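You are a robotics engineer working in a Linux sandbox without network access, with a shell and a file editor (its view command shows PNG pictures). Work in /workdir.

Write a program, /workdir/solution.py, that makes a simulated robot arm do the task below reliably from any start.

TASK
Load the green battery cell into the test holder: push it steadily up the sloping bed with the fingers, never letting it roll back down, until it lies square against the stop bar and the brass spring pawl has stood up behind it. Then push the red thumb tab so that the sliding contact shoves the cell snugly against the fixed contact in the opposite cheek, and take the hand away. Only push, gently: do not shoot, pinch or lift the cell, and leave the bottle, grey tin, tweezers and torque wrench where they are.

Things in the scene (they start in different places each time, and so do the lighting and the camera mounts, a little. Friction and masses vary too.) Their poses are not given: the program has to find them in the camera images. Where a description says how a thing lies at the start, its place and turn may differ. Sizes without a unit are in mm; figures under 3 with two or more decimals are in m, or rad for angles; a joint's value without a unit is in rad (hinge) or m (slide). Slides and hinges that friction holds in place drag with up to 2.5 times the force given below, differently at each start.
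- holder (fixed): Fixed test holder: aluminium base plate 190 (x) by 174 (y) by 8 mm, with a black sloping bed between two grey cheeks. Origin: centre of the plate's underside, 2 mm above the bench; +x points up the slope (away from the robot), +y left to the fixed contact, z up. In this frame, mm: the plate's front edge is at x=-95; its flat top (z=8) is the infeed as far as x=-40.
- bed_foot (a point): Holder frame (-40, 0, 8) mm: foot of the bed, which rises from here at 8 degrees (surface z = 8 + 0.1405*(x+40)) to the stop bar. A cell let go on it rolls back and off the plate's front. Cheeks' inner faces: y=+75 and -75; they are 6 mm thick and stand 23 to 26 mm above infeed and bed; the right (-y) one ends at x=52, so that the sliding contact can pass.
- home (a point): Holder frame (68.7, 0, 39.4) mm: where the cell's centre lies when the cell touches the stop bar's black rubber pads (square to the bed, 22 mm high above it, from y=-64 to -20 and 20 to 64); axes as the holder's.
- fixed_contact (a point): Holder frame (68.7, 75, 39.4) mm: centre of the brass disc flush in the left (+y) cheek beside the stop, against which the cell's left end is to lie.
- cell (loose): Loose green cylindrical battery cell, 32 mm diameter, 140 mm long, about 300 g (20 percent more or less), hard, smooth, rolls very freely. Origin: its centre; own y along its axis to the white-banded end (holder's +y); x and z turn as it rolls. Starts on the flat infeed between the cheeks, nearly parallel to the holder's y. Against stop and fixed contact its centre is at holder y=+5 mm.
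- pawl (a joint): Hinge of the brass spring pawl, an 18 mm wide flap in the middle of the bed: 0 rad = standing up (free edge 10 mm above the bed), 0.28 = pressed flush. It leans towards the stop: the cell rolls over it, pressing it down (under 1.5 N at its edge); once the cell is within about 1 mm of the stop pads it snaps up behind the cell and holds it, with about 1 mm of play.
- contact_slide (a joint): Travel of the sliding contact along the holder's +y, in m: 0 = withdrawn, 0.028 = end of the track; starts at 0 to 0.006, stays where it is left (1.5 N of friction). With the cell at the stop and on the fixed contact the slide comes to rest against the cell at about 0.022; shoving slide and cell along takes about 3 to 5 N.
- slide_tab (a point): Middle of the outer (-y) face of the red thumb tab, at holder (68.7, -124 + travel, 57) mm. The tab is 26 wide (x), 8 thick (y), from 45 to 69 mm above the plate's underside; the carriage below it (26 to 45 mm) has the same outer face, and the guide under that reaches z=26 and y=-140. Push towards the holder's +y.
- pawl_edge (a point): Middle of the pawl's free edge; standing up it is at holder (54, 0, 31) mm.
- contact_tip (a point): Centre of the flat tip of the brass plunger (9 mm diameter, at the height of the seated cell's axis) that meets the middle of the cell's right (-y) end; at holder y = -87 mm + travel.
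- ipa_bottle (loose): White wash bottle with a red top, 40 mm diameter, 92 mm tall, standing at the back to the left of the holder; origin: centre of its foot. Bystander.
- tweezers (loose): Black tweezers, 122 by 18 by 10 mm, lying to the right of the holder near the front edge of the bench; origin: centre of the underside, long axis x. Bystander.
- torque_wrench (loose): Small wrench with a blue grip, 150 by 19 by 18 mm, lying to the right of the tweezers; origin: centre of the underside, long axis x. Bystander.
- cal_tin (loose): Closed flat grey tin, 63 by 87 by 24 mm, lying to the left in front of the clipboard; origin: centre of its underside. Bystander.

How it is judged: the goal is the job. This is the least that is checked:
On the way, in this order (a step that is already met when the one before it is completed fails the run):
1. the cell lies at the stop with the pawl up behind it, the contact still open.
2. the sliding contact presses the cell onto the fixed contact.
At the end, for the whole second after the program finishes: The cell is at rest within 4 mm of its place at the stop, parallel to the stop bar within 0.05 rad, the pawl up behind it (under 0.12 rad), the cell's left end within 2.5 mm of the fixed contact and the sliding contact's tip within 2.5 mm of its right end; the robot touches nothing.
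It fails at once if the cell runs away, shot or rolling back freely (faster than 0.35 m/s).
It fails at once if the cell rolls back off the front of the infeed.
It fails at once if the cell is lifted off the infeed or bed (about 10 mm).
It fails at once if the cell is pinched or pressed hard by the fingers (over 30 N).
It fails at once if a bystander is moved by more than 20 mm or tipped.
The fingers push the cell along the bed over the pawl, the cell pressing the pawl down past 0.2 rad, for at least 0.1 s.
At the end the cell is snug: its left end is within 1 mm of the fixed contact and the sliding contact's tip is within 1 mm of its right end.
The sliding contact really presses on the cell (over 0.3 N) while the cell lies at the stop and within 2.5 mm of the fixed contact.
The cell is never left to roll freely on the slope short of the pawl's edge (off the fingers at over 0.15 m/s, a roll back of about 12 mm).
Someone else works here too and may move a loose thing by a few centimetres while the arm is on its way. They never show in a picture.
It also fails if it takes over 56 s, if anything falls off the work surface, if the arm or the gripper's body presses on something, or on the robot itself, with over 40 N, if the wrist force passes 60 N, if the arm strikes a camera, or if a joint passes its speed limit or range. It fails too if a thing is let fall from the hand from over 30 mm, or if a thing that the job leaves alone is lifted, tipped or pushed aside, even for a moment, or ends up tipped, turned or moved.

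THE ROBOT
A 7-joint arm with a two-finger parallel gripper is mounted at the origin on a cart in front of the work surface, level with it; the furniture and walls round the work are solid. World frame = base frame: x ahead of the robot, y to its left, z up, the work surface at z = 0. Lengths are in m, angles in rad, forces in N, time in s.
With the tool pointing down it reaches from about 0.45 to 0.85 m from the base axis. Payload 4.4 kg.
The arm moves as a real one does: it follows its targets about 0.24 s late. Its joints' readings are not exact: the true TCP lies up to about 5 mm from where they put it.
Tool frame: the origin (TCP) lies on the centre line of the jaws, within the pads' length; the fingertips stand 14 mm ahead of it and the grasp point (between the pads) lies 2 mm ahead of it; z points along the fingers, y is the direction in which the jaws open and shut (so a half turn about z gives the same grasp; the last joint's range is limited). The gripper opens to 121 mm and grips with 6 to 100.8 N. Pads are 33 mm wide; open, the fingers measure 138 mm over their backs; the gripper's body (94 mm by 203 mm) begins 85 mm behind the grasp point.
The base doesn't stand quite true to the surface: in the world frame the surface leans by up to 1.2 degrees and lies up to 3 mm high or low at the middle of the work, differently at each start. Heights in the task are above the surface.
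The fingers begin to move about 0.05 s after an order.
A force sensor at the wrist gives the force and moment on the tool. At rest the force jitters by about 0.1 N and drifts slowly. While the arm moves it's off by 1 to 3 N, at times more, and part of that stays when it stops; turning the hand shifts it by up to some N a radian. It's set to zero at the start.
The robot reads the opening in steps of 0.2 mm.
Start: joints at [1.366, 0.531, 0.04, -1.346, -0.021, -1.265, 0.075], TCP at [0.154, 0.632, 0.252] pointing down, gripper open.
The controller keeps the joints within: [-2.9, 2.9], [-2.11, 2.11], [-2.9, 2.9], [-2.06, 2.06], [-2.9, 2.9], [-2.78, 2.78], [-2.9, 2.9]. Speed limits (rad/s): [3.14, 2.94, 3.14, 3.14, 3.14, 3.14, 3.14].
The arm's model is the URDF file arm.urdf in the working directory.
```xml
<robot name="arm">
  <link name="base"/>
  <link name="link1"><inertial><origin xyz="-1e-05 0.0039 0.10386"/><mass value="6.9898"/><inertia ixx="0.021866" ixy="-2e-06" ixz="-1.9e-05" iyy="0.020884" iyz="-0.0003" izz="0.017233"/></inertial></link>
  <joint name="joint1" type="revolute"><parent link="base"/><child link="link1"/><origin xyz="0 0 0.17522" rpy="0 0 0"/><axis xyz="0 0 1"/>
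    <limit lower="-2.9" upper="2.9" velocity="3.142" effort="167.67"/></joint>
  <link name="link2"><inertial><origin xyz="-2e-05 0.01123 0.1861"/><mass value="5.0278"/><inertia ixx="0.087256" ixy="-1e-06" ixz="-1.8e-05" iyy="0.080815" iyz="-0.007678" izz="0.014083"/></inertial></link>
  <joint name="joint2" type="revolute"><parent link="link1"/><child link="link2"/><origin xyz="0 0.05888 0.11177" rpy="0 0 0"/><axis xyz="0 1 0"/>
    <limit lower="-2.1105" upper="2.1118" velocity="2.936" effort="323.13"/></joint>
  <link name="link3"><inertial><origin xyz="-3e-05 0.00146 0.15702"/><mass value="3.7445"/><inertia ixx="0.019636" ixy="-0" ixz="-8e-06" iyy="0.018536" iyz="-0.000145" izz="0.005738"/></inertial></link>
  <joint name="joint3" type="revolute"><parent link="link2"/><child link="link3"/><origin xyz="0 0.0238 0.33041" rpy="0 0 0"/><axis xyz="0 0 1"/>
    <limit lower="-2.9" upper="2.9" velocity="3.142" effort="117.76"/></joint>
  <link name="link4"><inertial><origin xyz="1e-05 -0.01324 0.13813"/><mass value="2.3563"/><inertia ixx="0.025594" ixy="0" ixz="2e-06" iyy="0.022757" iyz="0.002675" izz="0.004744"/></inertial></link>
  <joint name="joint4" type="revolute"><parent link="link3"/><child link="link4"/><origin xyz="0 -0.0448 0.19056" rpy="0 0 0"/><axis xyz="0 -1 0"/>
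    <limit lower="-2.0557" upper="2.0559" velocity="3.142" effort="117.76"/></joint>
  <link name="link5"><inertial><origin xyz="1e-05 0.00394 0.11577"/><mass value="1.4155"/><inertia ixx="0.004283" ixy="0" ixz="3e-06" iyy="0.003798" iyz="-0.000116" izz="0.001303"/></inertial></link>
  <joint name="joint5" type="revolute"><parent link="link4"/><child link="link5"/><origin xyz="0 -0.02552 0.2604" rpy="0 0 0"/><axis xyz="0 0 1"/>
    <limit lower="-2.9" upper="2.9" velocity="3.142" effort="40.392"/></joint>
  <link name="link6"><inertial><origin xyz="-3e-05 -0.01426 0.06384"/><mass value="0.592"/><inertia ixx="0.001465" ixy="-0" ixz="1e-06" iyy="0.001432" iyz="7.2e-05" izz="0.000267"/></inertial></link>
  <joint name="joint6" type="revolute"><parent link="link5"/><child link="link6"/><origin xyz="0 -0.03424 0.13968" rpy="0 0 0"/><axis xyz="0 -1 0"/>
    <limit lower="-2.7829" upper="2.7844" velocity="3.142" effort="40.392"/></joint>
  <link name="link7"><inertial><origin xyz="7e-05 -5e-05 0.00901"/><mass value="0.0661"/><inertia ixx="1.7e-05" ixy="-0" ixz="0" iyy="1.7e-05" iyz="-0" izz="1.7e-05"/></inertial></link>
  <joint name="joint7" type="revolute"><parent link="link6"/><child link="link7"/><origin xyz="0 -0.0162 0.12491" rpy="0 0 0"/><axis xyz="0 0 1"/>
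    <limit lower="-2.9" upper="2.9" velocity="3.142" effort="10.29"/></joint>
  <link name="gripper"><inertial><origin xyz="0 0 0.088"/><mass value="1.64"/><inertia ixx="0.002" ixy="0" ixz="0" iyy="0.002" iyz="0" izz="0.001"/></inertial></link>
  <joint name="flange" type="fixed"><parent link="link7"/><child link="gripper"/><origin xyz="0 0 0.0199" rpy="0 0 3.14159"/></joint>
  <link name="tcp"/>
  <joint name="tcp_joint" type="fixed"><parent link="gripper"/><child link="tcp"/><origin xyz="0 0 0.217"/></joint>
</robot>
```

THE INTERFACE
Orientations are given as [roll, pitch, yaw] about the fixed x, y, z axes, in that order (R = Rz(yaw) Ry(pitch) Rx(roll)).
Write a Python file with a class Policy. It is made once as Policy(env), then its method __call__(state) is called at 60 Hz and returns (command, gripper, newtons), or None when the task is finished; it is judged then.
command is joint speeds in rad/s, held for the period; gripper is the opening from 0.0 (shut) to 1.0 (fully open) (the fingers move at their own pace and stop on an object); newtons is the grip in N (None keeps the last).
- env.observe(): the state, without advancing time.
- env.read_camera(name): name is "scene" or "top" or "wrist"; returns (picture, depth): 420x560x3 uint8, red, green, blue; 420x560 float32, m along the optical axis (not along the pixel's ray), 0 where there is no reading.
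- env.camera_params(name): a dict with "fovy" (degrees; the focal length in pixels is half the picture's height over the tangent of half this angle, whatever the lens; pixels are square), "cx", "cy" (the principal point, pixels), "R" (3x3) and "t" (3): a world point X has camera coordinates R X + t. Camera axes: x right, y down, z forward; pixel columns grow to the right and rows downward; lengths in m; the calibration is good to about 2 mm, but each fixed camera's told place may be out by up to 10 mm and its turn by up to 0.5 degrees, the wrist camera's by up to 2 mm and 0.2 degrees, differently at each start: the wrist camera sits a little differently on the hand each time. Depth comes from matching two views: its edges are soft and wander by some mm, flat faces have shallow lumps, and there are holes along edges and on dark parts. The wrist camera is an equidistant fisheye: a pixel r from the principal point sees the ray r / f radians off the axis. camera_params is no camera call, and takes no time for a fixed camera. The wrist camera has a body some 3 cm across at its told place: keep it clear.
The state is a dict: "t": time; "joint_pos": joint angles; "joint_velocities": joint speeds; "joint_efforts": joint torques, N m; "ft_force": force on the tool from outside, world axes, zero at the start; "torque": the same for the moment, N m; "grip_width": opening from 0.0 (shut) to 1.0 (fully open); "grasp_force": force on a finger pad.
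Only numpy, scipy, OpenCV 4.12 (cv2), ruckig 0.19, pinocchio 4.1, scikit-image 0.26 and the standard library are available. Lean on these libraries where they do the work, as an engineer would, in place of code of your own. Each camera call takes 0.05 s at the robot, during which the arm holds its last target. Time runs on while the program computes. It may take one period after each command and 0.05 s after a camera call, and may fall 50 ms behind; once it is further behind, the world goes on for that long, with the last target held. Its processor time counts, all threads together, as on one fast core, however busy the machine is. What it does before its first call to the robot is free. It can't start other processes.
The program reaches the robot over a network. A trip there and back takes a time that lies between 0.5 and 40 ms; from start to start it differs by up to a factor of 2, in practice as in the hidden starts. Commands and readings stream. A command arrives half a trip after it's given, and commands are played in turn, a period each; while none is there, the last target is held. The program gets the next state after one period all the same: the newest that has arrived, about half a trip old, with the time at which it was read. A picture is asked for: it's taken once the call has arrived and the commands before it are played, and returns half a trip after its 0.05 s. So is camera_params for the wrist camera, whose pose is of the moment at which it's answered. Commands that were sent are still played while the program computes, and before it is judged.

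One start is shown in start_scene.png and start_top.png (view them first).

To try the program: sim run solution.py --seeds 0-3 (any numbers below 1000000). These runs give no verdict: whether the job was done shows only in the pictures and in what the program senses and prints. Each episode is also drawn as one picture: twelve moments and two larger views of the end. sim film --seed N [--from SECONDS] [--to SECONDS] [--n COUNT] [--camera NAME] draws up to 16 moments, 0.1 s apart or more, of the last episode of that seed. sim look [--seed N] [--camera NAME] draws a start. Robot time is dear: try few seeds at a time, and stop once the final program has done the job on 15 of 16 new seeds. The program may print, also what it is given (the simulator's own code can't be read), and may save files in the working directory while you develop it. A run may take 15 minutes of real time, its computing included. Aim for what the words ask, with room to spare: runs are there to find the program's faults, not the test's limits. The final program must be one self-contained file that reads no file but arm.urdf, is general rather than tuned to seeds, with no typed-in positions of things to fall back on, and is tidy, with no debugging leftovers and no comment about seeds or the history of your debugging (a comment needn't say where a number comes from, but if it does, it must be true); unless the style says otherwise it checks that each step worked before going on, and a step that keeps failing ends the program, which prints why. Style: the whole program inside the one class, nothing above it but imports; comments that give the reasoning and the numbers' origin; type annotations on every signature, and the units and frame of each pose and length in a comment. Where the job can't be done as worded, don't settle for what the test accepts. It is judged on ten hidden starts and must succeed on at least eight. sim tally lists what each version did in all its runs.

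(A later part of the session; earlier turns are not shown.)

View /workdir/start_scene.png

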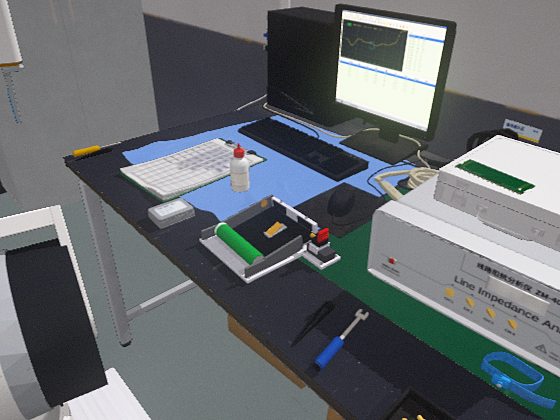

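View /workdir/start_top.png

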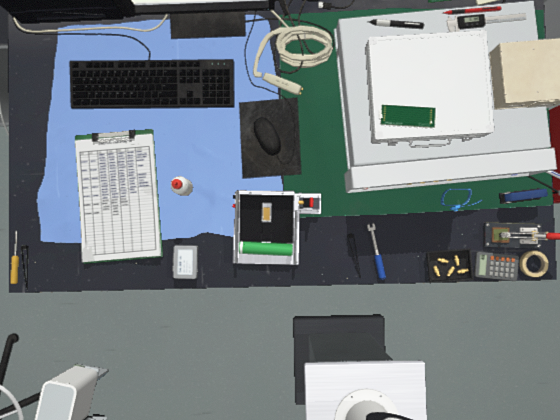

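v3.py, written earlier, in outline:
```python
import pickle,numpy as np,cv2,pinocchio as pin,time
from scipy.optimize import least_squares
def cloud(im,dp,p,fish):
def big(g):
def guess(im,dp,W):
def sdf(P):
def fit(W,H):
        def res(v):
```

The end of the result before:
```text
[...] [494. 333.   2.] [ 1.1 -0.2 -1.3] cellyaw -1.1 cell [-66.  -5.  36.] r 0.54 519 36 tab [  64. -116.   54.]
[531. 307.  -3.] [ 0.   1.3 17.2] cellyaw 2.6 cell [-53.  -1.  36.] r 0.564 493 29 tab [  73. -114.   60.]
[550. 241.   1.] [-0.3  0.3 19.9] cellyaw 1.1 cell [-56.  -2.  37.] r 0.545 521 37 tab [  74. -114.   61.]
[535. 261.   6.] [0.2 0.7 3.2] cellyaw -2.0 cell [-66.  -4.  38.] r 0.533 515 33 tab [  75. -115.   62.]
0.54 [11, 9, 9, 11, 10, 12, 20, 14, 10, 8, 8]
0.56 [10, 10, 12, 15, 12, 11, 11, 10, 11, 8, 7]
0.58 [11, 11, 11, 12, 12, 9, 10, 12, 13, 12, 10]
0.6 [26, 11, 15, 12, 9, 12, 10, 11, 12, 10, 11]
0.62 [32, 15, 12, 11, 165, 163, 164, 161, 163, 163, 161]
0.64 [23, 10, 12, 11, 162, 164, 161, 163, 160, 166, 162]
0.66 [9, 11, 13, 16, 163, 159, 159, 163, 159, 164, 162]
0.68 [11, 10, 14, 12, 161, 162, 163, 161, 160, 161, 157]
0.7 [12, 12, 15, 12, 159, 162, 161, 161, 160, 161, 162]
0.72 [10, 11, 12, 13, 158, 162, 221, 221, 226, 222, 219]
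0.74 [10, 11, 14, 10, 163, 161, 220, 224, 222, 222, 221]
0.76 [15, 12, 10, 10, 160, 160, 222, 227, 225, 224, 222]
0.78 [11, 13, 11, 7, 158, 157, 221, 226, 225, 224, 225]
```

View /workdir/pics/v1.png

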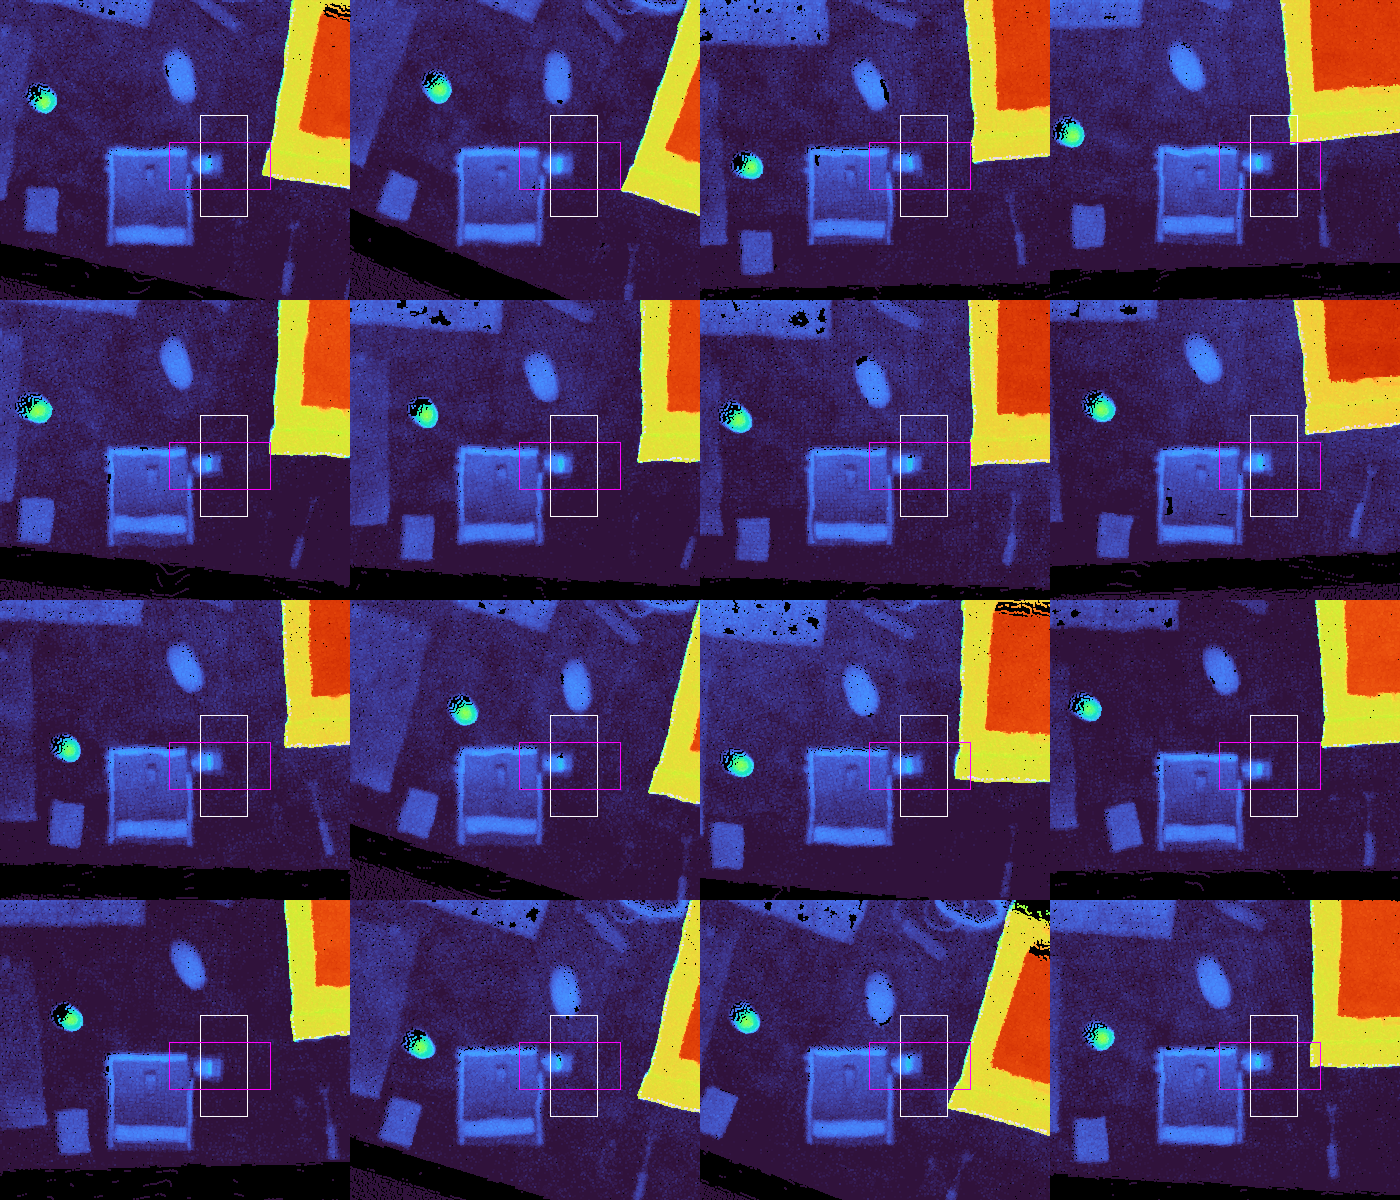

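```bash
cd /workdir; cat > v5.py <<'E'
from v3 import *
from scipy.signal import lfilter
for k in (0,1):
    S,L=pickle.load(open(f'data/p1_{k}.pkl','rb'))
    t=np.array([l[0] for l in L]);q=np.array([l[1] for l in L]);m=np.array([l[2] for l in L]);n=220
    best=[]
    for d in range(0,18):
        for tau in np.arange(0.005,.25,.01):
            a=np.exp(-1/60/tau);x=q[:n,0]-q[0,0];y=lfilter([1-a],[1,-a],np.r_[np.zeros(d),x][:n]);best.append((np.std(y-(m[:n,0]-m[0,0])),d,tau))
    print(sorted(best)[:3],np.unique(np.round(np.diff(t[:n]),3)))
    im,dp,p=S[2]['wrist'];W=cloud(im,dp,p,1);H,g,r=guess(im,dp,W);H,_=fit(W[(dp>0)&~g],H)
    for i in (1,2,3,5):
        im,dp,p=S[i]['wrist'];W=cloud(im,dp,p,1);_,g,r=guess(im,dp,W);Lh=(W-H.translation)@H.rotation*1000
        h=cv2.cvtColor(im,cv2.COLOR_RGB2HSV)
        b=(abs(h[...,0].astype(int)-21)<8)&(h[...,1]>100)&(dp>0)&(abs(Lh[...,1])<15)&(abs(Lh[...,0]-40)<40)
        top=r&(Lh[...,2]>62)
        print(i,'tab',np.round(np.percentile(Lh[top],[2,98],axis=0).T,1).tolist(),'pawl',np.round(np.percentile(Lh[b],[1,99],axis=0).T,1).tolist(),'cell',np.round(np.percentile(Lh[g],[.5,99.5],axis=0).T,1).tolist())
        print('   hsv',np.percentile(h[g],[2,50,98],axis=0).T.tolist(),np.percentile(h[r].astype(int)+[90,0,0],[2,50,98],axis=0).T.tolist(),np.percentile(h[b],[2,50,98],axis=0).T.tolist())
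E
python3 v5.py
```

```text
[(np.float64(0.000416647293464956), 7, np.float64(0.12499999999999999)), (np.float64(0.0008783110009298328), 6, np.float64(0.145)), (np.float64(0.0011816435165018248), 8, np.float64(0.10499999999999998))] [0.017 0.133]
1 tab [[59.7, 82.3], [-121.0, -111.7], [62.1, 71.0]] pawl [[24.3, 55.6], [-9.4, 8.3], [12.2, 31.4]] cell [[-69.3, -37.5], [-66.6, 61.9], [19.2, 41.5]]
   hsv [[66.0, 67.0, 68.0], [141.0, 179.0, 189.0], [79.0, 90.0, 199.0]] [[90.0, 91.0, 269.0], [154.4, 219.0, 226.0], [94.96000000000001, 179.0, 244.51999999999998]] [[19.0, 22.0, 22.0], [111.0, 157.0, 161.0], [197.92, 236.0, 239.07999999999998]]
2 tab [[59.8, 81.7], [-120.7, -111.1], [62.4, 70.4]] pawl [[24.7, 56.5], [-8.7, 9.3], [15.9, 31.7]] cell [[-71.1, -37.1], [-66.2, 61.7], [18.3, 41.2]]
   hsv [[66.0, 67.0, 68.0], [160.0, 178.0, 187.0], [90.0, 102.0, 218.8199999999997]] [[90.0, 91.0, 269.0], [156.0, 217.0, 225.0], [98.56, 171.5, 251.0]] [[20.0, 24.0, 25.0], [108.53999999999999, 147.0, 151.0], [224.36, 247.0, 249.0]]
3 tab [[58.3, 80.9], [-119.8, -110.6], [62.4, 70.0]] pawl [[24.3, 56.5], [-9.1, 8.8], [15.7, 31.4]] cell [[-69.6, -37.4], [-66.8, 62.4], [20.6, 40.7]]
   hsv [[67.0, 67.0, 68.0], [164.0, 181.0, 186.0], [109.0, 191.0, 221.0]] [[90.0, 91.0, 91.0], [179.14000000000001, 219.0, 226.0], [113.0, 149.0, 246.0]] [[22.0, 24.0, 25.0], [113.0, 148.0, 151.0], [238.1, 247.0, 249.0]]
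5 tab [[60.0, 82.5], [-120.7, -112.5], [62.8, 71.6]] pawl [[24.1, 55.7], [-8.9, 8.0], [14.8, 32.8]] cell [[-69.6, -37.6], [-68.4, 61.1], [20.5, 43.3]]
   hsv [[66.0, 67.0, 68.0], [154.0, 185.0, 193.0], [72.0, 133.0, 160.0]] [[90.0, 91.0, 269.0], [147.0, 218.5, 234.9], [44.2, 93.0, 108.0]] [[20.0, 20.0, 21.0], [121.4, 166.0, 170.0], [182.8, 212.0, 224.0]]
[(np.float64(0.0003812510462069659), 7, np.float64(0.12499999999999999)), (np.float64(0.0008281308783023759), 6, np.float64(0.145)), (np.float64(0.0010920221287445213), 8, np.float64(0.10499999999999998))] [0.017 0.133]
1 tab [[58.0, 80.2], [-120.3, -110.3], [62.7, 70.5]] pawl [[23.4, 55.5], [-9.6, 8.1], [14.1, 31.5]] cell [[-83.0, -51.5], [-71.2, 58.9], [21.7, 41.1]]
   hsv [[64.0, 65.0, 66.0], [138.0, 163.0, 172.0], [91.0, 114.0, 206.0]] [[90.0, 91.0, 92.0], [153.0, 185.5, 202.0], [111.06, 189.0, 249.0]] [[16.0, 18.0, 20.0], [129.56, 162.0, 167.0], [201.0, 232.0, 242.44]]
2 tab [[58.0, 81.2], [-119.5, -110.2], [62.3, 70.6]] pawl [[23.6, 55.7], [-8.4, 8.9], [13.9, 31.8]] cell [[-81.8, -51.3], [-70.4, 59.7], [21.8, 41.1]]
   hsv [[64.0, 66.0, 66.0], [143.0, 167.0, 179.0], [113.0, 139.0, 183.0]] [[90.02, 92.0, 92.0], [136.0, 172.5, 190.0], [131.0, 192.0, 255.0]] [[20.28, 22.0, 23.0], [124.0, 144.0, 149.0], [247.28, 251.0, 252.0]]
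3 tab [[58.1, 81.3], [-119.3, -109.9], [62.4, 70.5]] pawl [[24.0, 56.2], [-9.7, 8.5], [13.2, 31.5]] cell [[-81.1, -50.9], [-71.8, 59.9], [23.8, 46.0]]
   hsv [[64.0, 65.0, 66.0], [134.0, 162.0, 172.0], [95.0, 159.0, 211.0]] [[91.0, 92.0, 93.0], [150.0, 191.0, 214.0], [92.34, 112.0, 249.0]] [[16.0, 18.0, 19.0], [124.0, 166.0, 170.0], [181.12, 233.0, 237.0]]
5 tab [[56.9, 78.6], [-119.6, -113.2], [62.6, 70.1]] pawl [[21.4, 53.0], [-10.3, 6.8], [14.9, 29.8]] cell [[-84.5, -53.0], [-71.5, 57.5], [21.3, 41.5]]
   hsv [[65.0, 66.0, 66.0], [151.0, 185.0, 194.0], [66.52, 139.0, 157.0]] [[90.0, 91.0, 268.36], [173.88, 223.0, 234.0], [46.16, 190.0, 233.0]] [[15.0, 16.0, 17.0], [113.72, 178.0, 185.0], [105.0, 116.0, 123.75999999999999]]
```

```bash
cd /workdir; cat > solution.py <<'E'
from collections import deque
from typing import Any, Callable, Generator, Optional

import cv2
import numpy as np
import pinocchio as pin
import ruckig
from scipy.optimize import least_squares


class Policy:
    """Pushes the cell up the bed behind the pawl, then closes the sliding contact on it.

    The top camera finds the holder roughly and the wrist camera measures it closely. The wrist
    camera's pose rests on the same joint readings as the TCP's, so their error mostly cancels.
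    Both pushes end on force, and both are then checked in a picture.

    Units are m, rad, N and s throughout. Frames: "world" is the robot's base, "holder" and
    "tool" are as in the task. A hand pose is the tool frame given in the holder frame.
    """

    # A step is a generator: it yields one joint target (rad) a period and may return a result.
    Step = Generator[np.ndarray, None, Any]
    # A view holds the valid pixels of one picture: points (N x 3, m, world), colours (N x 3, HSV).
    View = tuple[np.ndarray, np.ndarray]

    PERIOD = 1 / 60  # s
    TRIES = 3  # attempts at a step before the program gives up

    # The holder and the cell, from the task's description (m, holder frame).
    SLOPE = np.radians(8.0)  # rad
    UP_BED = np.array([np.cos(SLOPE), 0.0, np.sin(SLOPE)])
    BED_NORMAL = np.array([-np.sin(SLOPE), 0.0, np.cos(SLOPE)])
    BED_FOOT = np.array([-0.040, 0.0, 0.008])
    HOME_X = 0.0687  # the seated cell's centre, and the middle of the tab
    CHEEK_Y, CHEEK_THICKNESS = 0.075, 0.006  # inner faces at +-CHEEK_Y
    CHEEK_HEIGHTS = (0.023, 0.026)  # above the infeed, above the bed
    CELL_RADIUS, CELL_LENGTH = 0.016, 0.140
    TAB_TOP, TAB_THICKNESS = 0.069, 0.008
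    TAB_SHUT_Y = -0.124 + 0.022  # the tab's outer face once the cell is clamped

    # The gripper, from the task's description (m, tool frame).
    TIP_AHEAD, FINGER_HALF_WIDTH, FULL_OPENING = 0.014, 0.0165, 0.121
    GRIP = 20.0  # N; only holds the fingers in place, as nothing is grasped
    DOWN = np.diag([1.0, -1.0, -1.0])  # fingers down, wrist camera on the holder's +x side

    # Fingers 90 mm apart straddle the pawl, have leverage to square the cell, bear on it
    # opposite the stop pads (|y| 20 to 64 mm) and pass the cheeks with about 20 mm to spare.
    PUSH_OPENING = 0.090  # m
    # Tips 9 mm below the cell's axis clear the floor by 7 mm and meet the cell with a flat side.
    TIP_BELOW_AXIS = 0.009  # m
    # The instrument beside the holder is higher than the gripper's body would be at the tab.
    # Leaning the hand this far over the holder keeps the body almost within the fingers' reach.
    TAB_LEAN = np.radians(15.0)  # rad
    TAB_OVERLAP = 0.015  # m of finger below the tab's top edge; the tab is 24 mm high
    APPROACH_GAP = 0.008  # m between the fingers and the cell or tab as they come down

    # Speeds (m/s). The arm follows 0.24 s late, so it runs on by 0.4 mm after a creep is ended.
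    FREE_SPEED, NEAR_SPEED, PUSH_SPEED, SHOVE_SPEED, CREEP_SPEED = 0.30, 0.06, 0.025, 0.008, 0.0016
    CREEP_ZONE = 0.004  # m either side of where the camera puts a hard stop

    # Rises in wrist force (N): clear of the sensor's 3 N error, well under the 30 N allowed.
    BUMP_FORCE = 14.0  # a move has met something that it should not have
    SEAT_FORCE = 6.0  # above the force that moves the cell: it is on the stop pads
    CLAMP_FORCE = 12.0  # slide (up to 3.75 N) and cell (up to 3.5 N) have come to rest

    def __init__(self, env: Any) -> None:
        self.env = env
        self.model = pin.buildModelFromUrdf("arm.urdf")
        self.data = self.model.createData()
        self.tcp = self.model.getFrameId("tcp")
        self.state = env.observe()
        self.target = np.array(self.state["joint_pos"])  # rad, the sum of all commands so far
        self.forces = deque([np.array(self.state["ft_force"])], maxlen=3)  # N, world
        self.opening = self.FULL_OPENING  # m
        self.holder = pin.SE3.Identity()  # holder frame in the world, once it has been seen
        self.job = self._job()

    def __call__(self, state: dict) -> Optional[tuple[np.ndarray, float, float]]:
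        self.state = state
        self.forces.append(np.array(state["ft_force"]))
        try:
            target = next(self.job)
        except StopIteration:
            return None
        except RuntimeError as reason:
            print(f"Giving up at {state['t']:.1f} s: {reason}")
            return None
        speeds = (target - self.target) / self.PERIOD  # rad/s
        self.target = target
        return speeds, self.opening / self.FULL_OPENING, self.GRIP

    # ------------------------------------------------------------------ the job

    def _job(self) -> Step:
        yield from self._find_holder()
        start_x = yield from self._get_behind_cell()
        yield from self._load_cell(start_x)
        yield from self._close_contact()
        print(f"Done at {self.state['t']:.1f} s: the cell is latched and the contact is shut.")

    def _find_holder(self) -> Step:
        """Sets the holder's pose, first from the top camera and then from close by."""
        for _ in range(self.TRIES):
            rough = self._guess_holder(self._look("top"))
            if rough is None:
                yield from self._wait(0.3)
                continue
            self.holder = rough
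            # From this hand pose the whole holder is in view, ahead of the open fingers.
            lookout = pin.SE3(self.DOWN, np.array([-0.080, -0.010, 0.160]))
            yield from self._move(lookout, self.FREE_SPEED, self._pick_swing([lookout]))
            yield from self._wait(0.6)
            view = self._look("wrist")
            guess = self._guess_holder(view)
            if guess is not None and self._fit_holder(view, guess):
                return
        raise RuntimeError("the cameras do not show the holder with the cell on its infeed.")

    def _get_behind_cell(self) -> Step:
        """Lowers the fingers behind the cell; returns the x (m, holder) to start pushing from."""
        self.opening = self.PUSH_OPENING
        cell_x, _, _ = yield from self._find_cell()
        for _ in range(self.TRIES):
            if cell_x > self.BED_FOOT[0] + self.CELL_RADIUS:
                raise RuntimeError("the cell is not on the infeed.")
            start_x = cell_x - self.APPROACH_GAP
            behind = self._push_pose(start_x)
            above = self._raised(behind, 0.040)  # tips 15 mm higher than the cell's top
            stroke = [self._push_pose(x) for x in np.linspace(start_x, self.HOME_X, 15)]
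            yield from self._move(above, self.FREE_SPEED / 2, self._pick_swing(stroke))
            yield from self._wait(0.5)
            # Someone may have moved the cell meanwhile, and a finger landing on it would shoot it.
            planned_x = cell_x
            cell_x, _, _ = yield from self._find_cell()
            if abs(cell_x - planned_x) < self.APPROACH_GAP / 2:
                yield from self._move(behind, self.NEAR_SPEED)
                yield from self._wait(0.4)
                return start_x
        raise RuntimeError("the cell does not stay in one place.")

    def _load_cell(self, start_x: float) -> Step:
        """Pushes the cell from start_x (m, holder) to the stop and sees that the pawl holds it."""
        near_x = self.HOME_X - self.CREEP_ZONE
        x = start_x  # m, holder: the cell's centre if it lies against the fingers
        for attempt in range(self.TRIES):
            x, blocked = yield from self._follow(self._push_pose, x, near_x, self.PUSH_SPEED)
            if blocked:
                fault = f"the cell jams {1000 * (self.HOME_X - x):.0f} mm short of the stop"
                continue
            yield from self._wait(0.3)
            x, seated = yield from self._follow(
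                self._push_pose, x, self.HOME_X + self.CREEP_ZONE, self.CREEP_SPEED,
                self.SEAT_FORCE + 2.0 * attempt, self.UP_BED)
            yield from self._wait(0.4)
            seated_x, _, _ = yield from self._find_cell()
            # Give way by only 6 mm, slowly: if the pawl is not up, the fingers still bear the cell.
            x, _ = yield from self._follow(self._push_pose, x, x - 0.006, self.SHOVE_SPEED)
            yield from self._wait(0.5)
            cell_x, _, skew = yield from self._find_cell()
            # The pawl has 1 mm of play; the rest of each margin is for the camera.
            if not seated or abs(seated_x - self.HOME_X) > 0.003:
                fault = "the cell does not reach the stop"
            elif seated_x - cell_x > 0.003 or not self._pawl_is_up(self._look("wrist")):
                fault = "the pawl does not stand up behind the cell"
            elif abs(skew) > 0.035:
                fault = "the cell does not lie square"
            else:
                clear = self._raised(self._push_pose(x - 0.004), 0.070)  # tips above the tab
                yield from self._move(clear, 2 * self.NEAR_SPEED)
                return
        # Let go on the slope, the cell would run off the holder, so see it down to the flat first.
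        yield from self._follow(self._push_pose, x, self.BED_FOOT[0] - 0.005, self.PUSH_SPEED)
        yield from self._wait(1.0)
        yield from self._move(self._raised(self._hand(self.target), 0.060), self.NEAR_SPEED)
        raise RuntimeError(f"{fault}.")

    def _close_contact(self) -> Step:
        """Pushes the tab with the shut fingers until the cell is clamped, and withdraws."""
        self.opening = 0.0
        near_y = self.TAB_SHUT_Y - self.CREEP_ZONE  # m, holder
        tab_y, _ = yield from self._inspect()
        for attempt in range(self.TRIES):
            start_y = min(tab_y - self.APPROACH_GAP, near_y)
            beside = self._tab_pose(start_y)
            above = self._raised(beside, 0.035)  # tips 20 mm higher than the tab
            yield from self._move(above, self.FREE_SPEED / 2)
            yield from self._move(beside, self.NEAR_SPEED)
            yield from self._wait(0.5)
            unloaded = self._force()
            y, clamped = yield from self._follow(self._tab_pose, start_y, near_y, self.SHOVE_SPEED)
            if not clamped:
                y, clamped = yield from self._follow(
                    self._tab_pose, y, self.TAB_SHUT_Y + self.CREEP_ZONE, self.CREEP_SPEED,
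                    self.CLAMP_FORCE + 2.0 * attempt, np.array([0.0, 1.0, 0.0]), unloaded)
            yield from self._wait(0.4)
            yield from self._move(self._tab_pose(y - self.APPROACH_GAP), self.PUSH_SPEED)
            yield from self._move(self._raised(self._hand(self.target), 0.035), 2 * self.NEAR_SPEED)
            tab_y, cell_y = yield from self._inspect()
            # Only the hard stop shows that no play is left; the picture, good to about 1 mm,
            # shows that what stopped the tab was the cell lying on the fixed contact.
            gap = self.CHEEK_Y - self.CELL_LENGTH / 2 - cell_y  # m
            if clamped and abs(gap) < 0.002 and abs(tab_y - self.TAB_SHUT_Y) < 0.002:
                return
        raise RuntimeError(
            f"the contact does not shut: the tab is {1000 * (self.TAB_SHUT_Y - tab_y):.1f} mm short"
            f" and the cell {1000 * gap:.1f} mm from the fixed contact.")

    def _inspect(self) -> Step:
        """Looks down on the latched cell; returns y (m, holder) of the tab's face and the cell."""
        # The hand is turned as for the tab, and the holder is measured anew because turning
        # the hand also turns the error in the camera's mounting.
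        turned = pin.rpy.rpyToMatrix(0.0, 0.0, np.pi / 2) @ self.DOWN
        lookout = pin.SE3(turned, np.array([0.030, -0.085, 0.160]))
        stroke = [self._tab_pose(self.TAB_SHUT_Y + offset) for offset in (-0.030, 0.0)]
        yield from self._move(lookout, self.FREE_SPEED, self._pick_swing([lookout, *stroke]))
        for _ in range(self.TRIES):
            yield from self._wait(0.6)
            view = self._look("wrist")
            if not self._fit_holder(view, self.holder):
                continue
            tab, cell = self._measure_tab(view, self.holder), self._measure_cell(view)
            if tab is None or cell is None:
                continue
            if abs(cell[0] - self.HOME_X) > 0.004:
                raise RuntimeError("the cell has left the stop.")
            return tab[1], cell[1]
        raise RuntimeError("the wrist camera does not show the holder, the cell and the tab.")

    def _find_cell(self) -> Step:
        """Returns the cell's place as _measure_cell gives it, from where the hand is now."""
        for _ in range(self.TRIES):
            cell = self._measure_cell(self._look("wrist"))
            if cell is not None:
                return cell
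            yield from self._wait(0.2)
        raise RuntimeError("the wrist camera does not show the cell in the holder.")

    # ------------------------------------------------------------------ hand poses

    def _push_pose(self, cell_x: float) -> pin.SE3:
        """The hand pose in which the fingers' sides touch a cell centred at cell_x (m, holder)."""
        past_foot = cell_x - self.BED_FOOT[0]  # m
        on_bed = past_foot * np.tan(self.SLOPE) + self.CELL_RADIUS / np.cos(self.SLOPE)  # m
        centre = np.array([cell_x, 0.0, self.BED_FOOT[2] + max(self.CELL_RADIUS, on_bed)])
        # Upright fingers would wedge the cell into the bed, so the hand tilts square to it. That
        # takes 50 mm, since the fingers' heels trail the cell's centre by 49 mm.
        tilt = self.SLOPE * np.clip(past_foot / 0.050, 0.0, 1.0)
        turn = pin.rpy.rpyToMatrix(0.0, -tilt, 0.0) @ self.DOWN
        centre_in_tool = np.array([self.FINGER_HALF_WIDTH + self.CELL_RADIUS, 0.0,
                                   self.TIP_AHEAD - self.TIP_BELOW_AXIS])
        return pin.SE3(turn, centre - turn @ centre_in_tool)

    def _tab_pose(self, face_y: float) -> pin.SE3:
        """The hand pose in which the fingers' sides touch a tab face at face_y (m, holder)."""
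        turn = pin.rpy.rpyToMatrix(0.0, self.TAB_LEAN, np.pi / 2) @ self.DOWN
        edge = np.array([self.HOME_X, face_y, self.TAB_TOP])  # m, holder
        edge_in_tool = np.array([self.FINGER_HALF_WIDTH, 0.0, self.TIP_AHEAD - self.TAB_OVERLAP])
        return pin.SE3(turn, edge - turn @ edge_in_tool)

    @staticmethod
    def _raised(pose: pin.SE3, height: float) -> pin.SE3:
        """The hand pose moved by height (m) along the holder's z."""
        return pin.SE3(pose.rotation, pose.translation + [0.0, 0.0, height])

    # ------------------------------------------------------------------ motion

    def _hand(self, joints: np.ndarray) -> pin.SE3:
        """The hand pose at these joint angles (rad)."""
        pin.framesForwardKinematics(self.model, self.data, joints)
        return self.holder.actInv(self.data.oMf[self.tcp])

    def _solve(self, pose: pin.SE3, swing: float, seed: np.ndarray) -> np.ndarray:
        """Joint angles (rad) near seed for a hand pose, with joint 3 held at swing (rad)."""
        free = [0, 1, 3, 4, 5, 6]
        joints = seed.copy()
        joints[2] = swing
        for _ in range(50):
            error = pin.log6(self._hand(joints).actInv(pose)).vector  # m and rad, tool
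            if np.abs(error).max() < 1e-6:
                return joints
            jacobian = pin.computeFrameJacobian(self.model, self.data, joints, self.tcp, pin.LOCAL)
            step = np.linalg.lstsq(jacobian[:, free], error, rcond=None)[0]
            joints[free] += step / max(1.0, np.abs(step).max() / 0.2)  # short steps keep the branch
        raise RuntimeError("the holder is out of the arm's reach.")

    def _within_limits(self, joints: np.ndarray, margin: float) -> bool:
        """Whether all joints are at least margin (rad) inside their ranges."""
        return bool(np.all(joints > self.model.lowerPositionLimit + margin)
                    and np.all(joints < self.model.upperPositionLimit - margin))

    def _pick_swing(self, poses: list[pin.SE3]) -> float:
        """The least angle of joint 3 (rad) with which all the hand poses are in easy reach.

        Near the base the elbow cannot fold far enough. Swinging it out to the left carries the
        offset shoulder away from the work, which unfolds it.
        """
        joints = self.target
        for swing in np.arange(0.0, -1.45, -0.1):
            for pose in poses:
                joints = self._solve(pose, swing, joints)
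                if not self._within_limits(joints, 0.04):
                    break
            else:
                return float(swing)
        raise RuntimeError("the holder is too near the arm's base.")

    def _force(self) -> np.ndarray:
        """The force (N, holder axes) with which the hand presses, over the last three readings."""
        return -np.mean(self.forces, axis=0) @ self.holder.rotation

    def _wait(self, duration: float) -> Step:
        """Holds the target for duration (s), so that the late arm catches up."""
        for _ in range(round(duration / self.PERIOD)):
            yield self.target

    def _follow(self, path: Callable[[float], pin.SE3], start: float, end: float, speed: float,
                limit: float = BUMP_FORCE, axis: Optional[np.ndarray] = None,
                unloaded: Optional[np.ndarray] = None, swing: Optional[float] = None) -> Step:
        """Leads the hand along path (m -> hand pose) from start to end at speed (m/s).

        It stops early if the force rises by limit (N) over unloaded (N, holder axes; by default
        the present force), along axis (holder) if one is given. Joint 3 goes to swing (rad).
        Returns the place reached on the path (m) and whether the force stopped it.
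        """
        if abs(end - start) < 1e-6:
            return end, False
        request = ruckig.InputParameter(1)
        request.current_position, request.target_position = [start], [end]
        # Full speed comes in about half a second, smoothly enough not to upset the force reading.
        request.max_velocity = [speed]
        request.max_acceleration, request.max_jerk = [3 * speed], [20 * speed]
        profile = ruckig.Trajectory(1)
        ruckig.Ruckig(1).calculate(request, profile)
        swings = [self.target[2], self.target[2] if swing is None else swing]  # rad
        unloaded = self._force() if unloaded is None else unloaded
        trail = deque([(start, self.target)], maxlen=18)  # the last 0.3 s of targets
        for tick in range(1, int(profile.duration / self.PERIOD) + 2):
            rise = self._force() - unloaded
            if (np.linalg.norm(rise) if axis is None else rise @ axis) > limit:
                if speed > self.CREEP_SPEED:
                    # The target is millimetres ahead of the arm: take that lead back at once.
                    for _, joints in reversed(list(trail)[::3]):
                        yield joints
                    return trail[0][0], True
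                return trail[-1][0], True
            place = profile.at_time(min(tick * self.PERIOD, profile.duration))[0][0]  # m
            share = (place - start) / (end - start)
            joints = self._solve(path(place), np.interp(share, [0.0, 1.0], swings), self.target)
            if not self._within_limits(joints, 0.0):
                raise RuntimeError("a joint would pass its range.")
            trail.append((place, joints))
            yield joints
        return end, False

    def _move(self, goal: pin.SE3, speed: float, swing: Optional[float] = None) -> Step:
        """Moves in a straight line to a hand pose at speed (m/s), touching nothing."""
        origin = self._hand(self.target)
        shift = goal.translation - origin.translation  # m, holder
        turn = pin.log3(origin.rotation.T @ goal.rotation)  # rad, tool
        swung = 0.0 if swing is None else abs(swing - self.target[2])  # rad
        # A radian counts as 0.3 m of way, so hand and elbow turn at 1 rad/s at the most.
        length = max(np.linalg.norm(shift), 0.3 * np.linalg.norm(turn), 0.3 * swung)  # m

        def line(way: float) -> pin.SE3:
            """The hand pose after way (m) of the move."""
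            share = way / length
            return pin.SE3(origin.rotation @ pin.exp3(share * turn),
                           origin.translation + share * shift)

        _, bumped = yield from self._follow(line, 0.0, length, speed, swing=swing)
        if bumped:
            raise RuntimeError("the hand has met something in its way.")

    # ------------------------------------------------------------------ vision

    def _look(self, camera: str) -> View:
        """Takes a picture and turns it into coloured points."""
        picture, depth = self.env.read_camera(camera)
        params = self.env.camera_params(camera)
        focal = depth.shape[0] / 2 / np.tan(np.radians(params["fovy"]) / 2)  # pixels
        rows, columns = np.nonzero(depth > 0)
        rays = np.column_stack([columns - params["cx"], rows - params["cy"]]) / focal
        if camera == "wrist":  # equidistant fisheye: the radius is an angle, not its tangent
            angle = np.maximum(np.linalg.norm(rays, axis=1, keepdims=True), 1e-9)
            rays *= np.tan(angle) / angle
        points = np.column_stack([rays, np.ones(len(rays))]) * depth[rows, columns, None]
        colours = cv2.cvtColor(picture, cv2.COLOR_RGB2HSV)[rows, columns].astype(int)
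        return (points - params["t"]) @ params["R"], colours

    @staticmethod
    def _local(points: np.ndarray, frame: pin.SE3) -> np.ndarray:
        """Points (m) expressed in frame, which is given in the points' own frame."""
        return (points - frame.translation) @ frame.rotation

    @staticmethod
    def _inside(points: np.ndarray, low: tuple, high: tuple) -> np.ndarray:
        """Which points lie in the box from low to high (m, the points' frame)."""
        return np.all((points > low) & (points < high), axis=1)

    @staticmethod
    def _green(colours: np.ndarray) -> np.ndarray:
        """Which colours are the cell's. Its hue measured 64 to 68 of 180, in light and shade."""
        return (np.abs(colours[:, 0] - 65) < 10) & (colours[:, 1] > 100) & (colours[:, 2] > 30)

    def _guess_holder(self, view: View) -> Optional[pin.SE3]:
        """The holder frame in the world, to about 10 mm, from the cell on the infeed and the tab."""
        points, colours = view
        # The cell's top is 42 mm above the bench; the green mat and board lie below and above this.
        green = points[self._green(colours) & (points[:, 2] > 0.022) & (points[:, 2] < 0.065), :2]
        if len(green) < 100:
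            return None
        pitch = 0.005  # m, world: grid squares that the top camera's 2.6 mm pixels fill
        squares = ((green - green.min(axis=0)) / pitch).astype(int)
        grid = np.zeros(squares.max(axis=0) + 1, np.uint8)
        grid[tuple(squares.T)] = 1
        labels = cv2.connectedComponents(grid)[1][tuple(squares.T)]
        for label in np.argsort(-np.bincount(labels))[:3]:
            blob = green[labels == label]
            if len(blob) < 100:
                break
            centre, axes = cv2.PCACompute(blob, None)
            length, width = np.ptp(blob @ axes.T, axis=0)  # m
            if abs(length - self.CELL_LENGTH) > 0.035 or width > 4 * self.CELL_RADIUS:
                continue
            # The bed rises away from the robot, so the holder's +y is the robot's left.
            left = axes[0] * np.sign(axes[0, 1])
            turn = pin.rpy.rpyToMatrix(0.0, 0.0, np.arctan2(-left[0], left[1]))
            # The middle of the infeed is at x = -65 mm; the white band shifts the green by 5 mm.
            origin = np.append(centre[0], 0.002) + turn @ [0.065, 0.005, 0.0]  # m, world
            tab = self._measure_tab(view, pin.SE3(turn, origin))
            if tab is not None:
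                return pin.SE3(turn, origin + turn @ [tab[0] - self.HOME_X, 0.0, 0.0])
        return None

    def _fit_holder(self, view: View, frame: pin.SE3) -> bool:
        """Refines frame (the holder in the world) and adopts it if the depth bears it out.

        Infeed, bed and cheeks fix all but x, along which they hardly change. That comes from
        the tab, whose outline in colour is sharper than any edge in the depth.
        """
        points, colours = view
        near = np.linalg.norm(points - frame.translation, axis=1) < 0.2
        points, colours = points[near], colours[near]
        bare = points[~self._green(colours)]

        def nudge(change: np.ndarray) -> pin.SE3:
            """A small move of the holder in its own frame: y, z (m), roll, pitch, yaw (rad)."""
            return pin.SE3(pin.exp3(change[2:]), np.array([0.0, change[0], change[1]]))

        def misfit(change: np.ndarray, sample: np.ndarray) -> np.ndarray:
            """Signed distances (m) of the points (m, holder) from the nudged floor and cheeks."""
            offsets = self._local(sample, nudge(change)) - self.BED_FOOT
            over_infeed, over_bed = offsets[:, 2], offsets @ self.BED_NORMAL
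            half = self.CHEEK_THICKNESS / 2
            beside_cheek = np.abs(np.abs(offsets[:, 1]) - self.CHEEK_Y - half) - half
            over_cheek = np.minimum(over_infeed - self.CHEEK_HEIGHTS[0],
                                    over_bed - self.CHEEK_HEIGHTS[1])
            return np.minimum(np.minimum(over_infeed, over_bed),
                              np.maximum(beside_cheek, over_cheek))

        for tolerance in (0.004, 0.002, 0.001, 0.001):  # m, from the guess's error to the depth's
            tab = self._measure_tab((points, colours), frame)
            if tab is None:
                return False
            frame = frame * pin.SE3(np.eye(3), np.array([tab[0] - self.HOME_X, 0.0, 0.0]))
            sample = self._local(bare, frame)
            # Keep to the plate, as far as the right cheek runs, and leave out the pawl's recess.
            sample = sample[self._inside(sample, (-0.092, -0.087, 0.002), (0.048, 0.087, 0.060))
                            & ~self._inside(sample, (0.010, -0.014, -1.0), (1.0, 0.014, 1.0))]
            if len(sample) < 2000:
                return False
            fit = least_squares(misfit, np.zeros(5), args=(sample[::len(sample) // 2000],),
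                                loss="cauchy", f_scale=tolerance, x_scale="jac", max_nfev=15)
            frame = frame * nudge(fit.x)
        # Blurred edges spoil some points of any fit; the bench leans by 1.2 degrees at the most.
        if np.mean(np.abs(fit.fun) < 0.0015) < 0.6 or frame.rotation[2, 2] < np.cos(np.radians(3)):
            return False
        self.holder = frame
        return True

    def _measure_tab(self, view: View, frame: pin.SE3) -> Optional[tuple[float, float]]:
        """The tab's middle x and outer face y (m) in frame, an estimate of the holder frame."""
        points, colours = view
        red = (np.minimum(colours[:, 0], 180 - colours[:, 0]) < 9) & (colours[:, 1] > 110)
        tab = self._local(points[red], frame)
        tab = tab[self._inside(tab, (0.020, -0.150, 0.040), (0.120, -0.075, 0.090))]
        if len(tab) < 8:
            return None
        # Only the top face is seen whole from every side; its sides and blurred rim lie lower.
        top = tab[tab[:, 2] > np.percentile(tab[:, 2], 90) - 0.003]
        return (float(np.mean(np.percentile(top[:, 0], [2, 98]))),
                float(np.mean(np.percentile(top[:, 1], [2, 98]))) - self.TAB_THICKNESS / 2)

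    def _measure_cell(self, view: View) -> Optional[tuple[float, float, float]]:
        """The x and y (m, holder) of the cell's centre and its skew (rad) from the holder's y."""
        points, colours = view
        cell = self._local(points[self._green(colours)], self.holder)
        cell = cell[self._inside(cell, (-0.120, -0.080, 0.016), (0.095, 0.080, 0.065))]
        if len(cell) < 500:
            return None

        def misfit(axis: np.ndarray) -> np.ndarray:
            """Distances (m) from the cylinder with this axis: x, z (m, holder) and skew (rad)."""
            across = cell[:, 0] - axis[0] + axis[2] * cell[:, 1]
            return np.hypot(across, cell[:, 2] - axis[1]) - self.CELL_RADIUS

        start = [np.median(cell[:, 0]), np.percentile(cell[:, 2], 95) - self.CELL_RADIUS, 0.0]
        fit = least_squares(misfit, start, loss="cauchy", f_scale=0.001, x_scale="jac")
        skin = cell[np.abs(fit.fun) < 0.002]
        if len(skin) < len(cell) / 2:
            return None
        # The green reaches the right end, but stops at the white band on the left.
        right_end = np.percentile(skin[:, 1], 0.3)  # m, holder
        return float(fit.x[0]), float(right_end + self.CELL_LENGTH / 2), float(fit.x[2])

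    def _pawl_is_up(self, view: View) -> bool:
        """Whether the part of the pawl that shows behind the seated cell stands above the bed."""
        flap = self._local(view[0], self.holder)
        flap = flap[self._inside(flap, (0.036, -0.006, 0.010), (0.046, 0.006, 0.040))]
        # This patch is about 6.5 mm above the bed with the pawl up, and flush with it pressed.
        return len(flap) > 20 and np.median((flap - self.BED_FOOT) @ self.BED_NORMAL) > 0.004
E
cat > devtail.py <<'E'


import pickle as _pk, time as _tm
_Base = Policy
class Policy(_Base):
    def __init__(self, env):
        self.log=[]; self.views=[]; self.marks=[]
        super().__init__(env)
    def _look(self, c):
        v=super()._look(c); self.views.append((self.state['t'],c,v[0].astype('f4'),v[1].astype('u1'),self.holder.homogeneous.copy())); return v
    def _fit_holder(self, v, f):
        r=super()._fit_holder(v,f); print(f"{self.state['t']:.1f} fit",r,np.round(self.holder.translation*1000,1),np.round(np.degrees(pin.rpy.matrixToRpy(self.holder.rotation)),2),'tab',np.round(np.array(self._measure_tab(v,self.holder) or [0])*1000,1)); return r
    def _measure_cell(self, v):
        r=super()._measure_cell(v); print(f"{self.state['t']:.1f} cell",None if r is None else np.round(np.array(r)*1000,1)); return r
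    def _pawl_is_up(self, v):
        f=self._local(v[0],self.holder); f=f[self._inside(f,(0.036,-0.006,0.010),(0.046,0.006,0.040))]
        print('pawl',len(f),np.round(1000*np.median((f-self.BED_FOOT)@self.BED_NORMAL),1)); return super()._pawl_is_up(v)
    def _follow(self, path, start, end, speed, *a, **k):
        t=self.state['t']; r=yield from super()._follow(path,start,end,speed,*a,**k)
        self.marks.append((t,path.__name__,speed))
        if path.__name__!='line' or r[1]: print(f"{t:.1f}-{self.state['t']:.1f}",path.__name__,round(r[0]*1000,1),r[1],np.round(self._force(),1),'q3',round(self.target[2],1))
        return r
    def __call__(self, s):
        r=super().__call__(s)
        self.log.append(np.r_[s['t'],self._hand(self.target).translation,self._hand(np.array(s['joint_pos'])).translation,-np.array(s['ft_force'])@self.holder.rotation,s['grasp_force'],s['grip_width']])
        if r is None:
            n=f"data/run_{int(self.holder.translation[0]*1000)}_{int(self.holder.translation[1]*1000)}.pkl"; print(n)
            _pk.dump((np.array(self.log),self.marks,self.views),open(n,'wb'))
        return r
E
cat solution.py devtail.py > dev.py; sim run dev.py --seeds 0-1
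```

```text
seed 0: stopped at 56.00 s: out of time (56.0 s, 0.8 s of it while the program computed)
  peaks (forces smoothed over 0.04 s; joint_speed as a share of its limit): {'wrist_N': 10.08, 'joint_speed': 0.33}
  printed:
    2.8 fit True [501.8 220.5   6.5] [ 0.63  0.23 -2.78] tab [  68.6 -118.9]
    2.8 cell [-55.4   4.3  25.3]
    4.7 cell [-55.8   4.3  24.1]
    6.4-12.0 _push_pose 64.7 False [-1.6  1.4 -0. ] q3 -0.3
    12.3-16.7 _push_pose 71.4 True [ 5.4  1.  -2.8] q3 -0.3
    17.1 cell [69.4  4.6  1.6]
    17.1-18.5 _push_pose 65.4 False [-1.1  1.5 -0.4] q3 -0.3
    19.0 cell [68.3  4.3  2.7]
    pawl 277 6.0
    23.0 fit True [503.  220.7   6.7] [ 0.41  0.42 -2.57] tab [  68.7 -120.1]
    23.0 cell [68.   3.7 -2.9]
    25.9-29.1 _tab_pose -106.0 False [ 0.   2.5 -0.3] q3 -0.0
    29.1-34.6 _tab_pose -98.0 False [-1.8  9.5  0.3] q3 -0.0
    38.0 fit True [502.4 220.8   6.7] [ 0.38  0.47 -2.47] tab [  68.6 -101.4]
    38.0 cell [68.6  5.8 -3.6]
    40.8-41.7 _tab_pose -106.0 False [ 0.6 -0.2  0.6] q3 -0.0
    41.7-47.2 _tab_pose -98.0 False [-1.8  9.6  2. ] q3 -0.0
    50.6 fit True [502.5 220.9   6.7] [ 0.44  0.44 -2.54] tab [  68.7 -101.7]
    50.6 cell [68.5  5.6 -3.1]
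    53.4-54.4 _tab_pose -106.0 False [ 0.6 -0.3  0.3] q3 0.0
seed 1: ran (40.63 s, 1.02 s of it while the program computed)
  peaks (forces smoothed over 0.04 s; joint_speed as a share of its limit): {'wrist_N': 13.49, 'joint_speed': 0.3}
  printed:
    2.8 fit True [496.9 253.8   2.3] [ 0.24  1.17 21.43] tab [  68.4 -117.7]
    2.8 cell [-68.    0.6 -11. ]
    4.8 cell [-68.1   1.4 -10.1]
    6.5-12.7 _push_pose 64.7 False [ 1.3 -0.6 -0.6] q3 -0.4
    13.0-17.8 _push_pose 72.1 True [ 7.7 -0.3 -2.9] q3 -0.4
    18.2 cell [69.4  1.4  0.5]
    18.2-19.6 _push_pose 66.1 False [ 1.1 -0.   0.1] q3 -0.4
    20.1 cell [68.3  1.2  0.6]
    pawl 267 6.8
    24.1 fit True [496.2 252.5   2.6] [ 0.05  1.27 21.63] tab [  68.6 -118.6]
    24.1 cell [68.5  0.6 -6.6]
    26.9-30.0 _tab_pose -106.0 False [-0.4  2.6  0.8] q3 0.0
    30.0-35.3 _tab_pose -98.0 True [-1.9 11.5  4.4] q3 0.0
    38.7 fit True [495.8 252.2   2.7] [ 0.12  1.32 21.45] tab [  68.7 -101.5]
    38.7 cell [69.   6.3 -4.4]
    Done at 38.7 s: the cell is latched and the contact is shut.
    data/run_495_252.pkl
seed 0 drawn, picture: /workdir/pics/film_20_0.png
seed 1 drawn, picture: /workdir/pics/film_20_1.png
2 run
```

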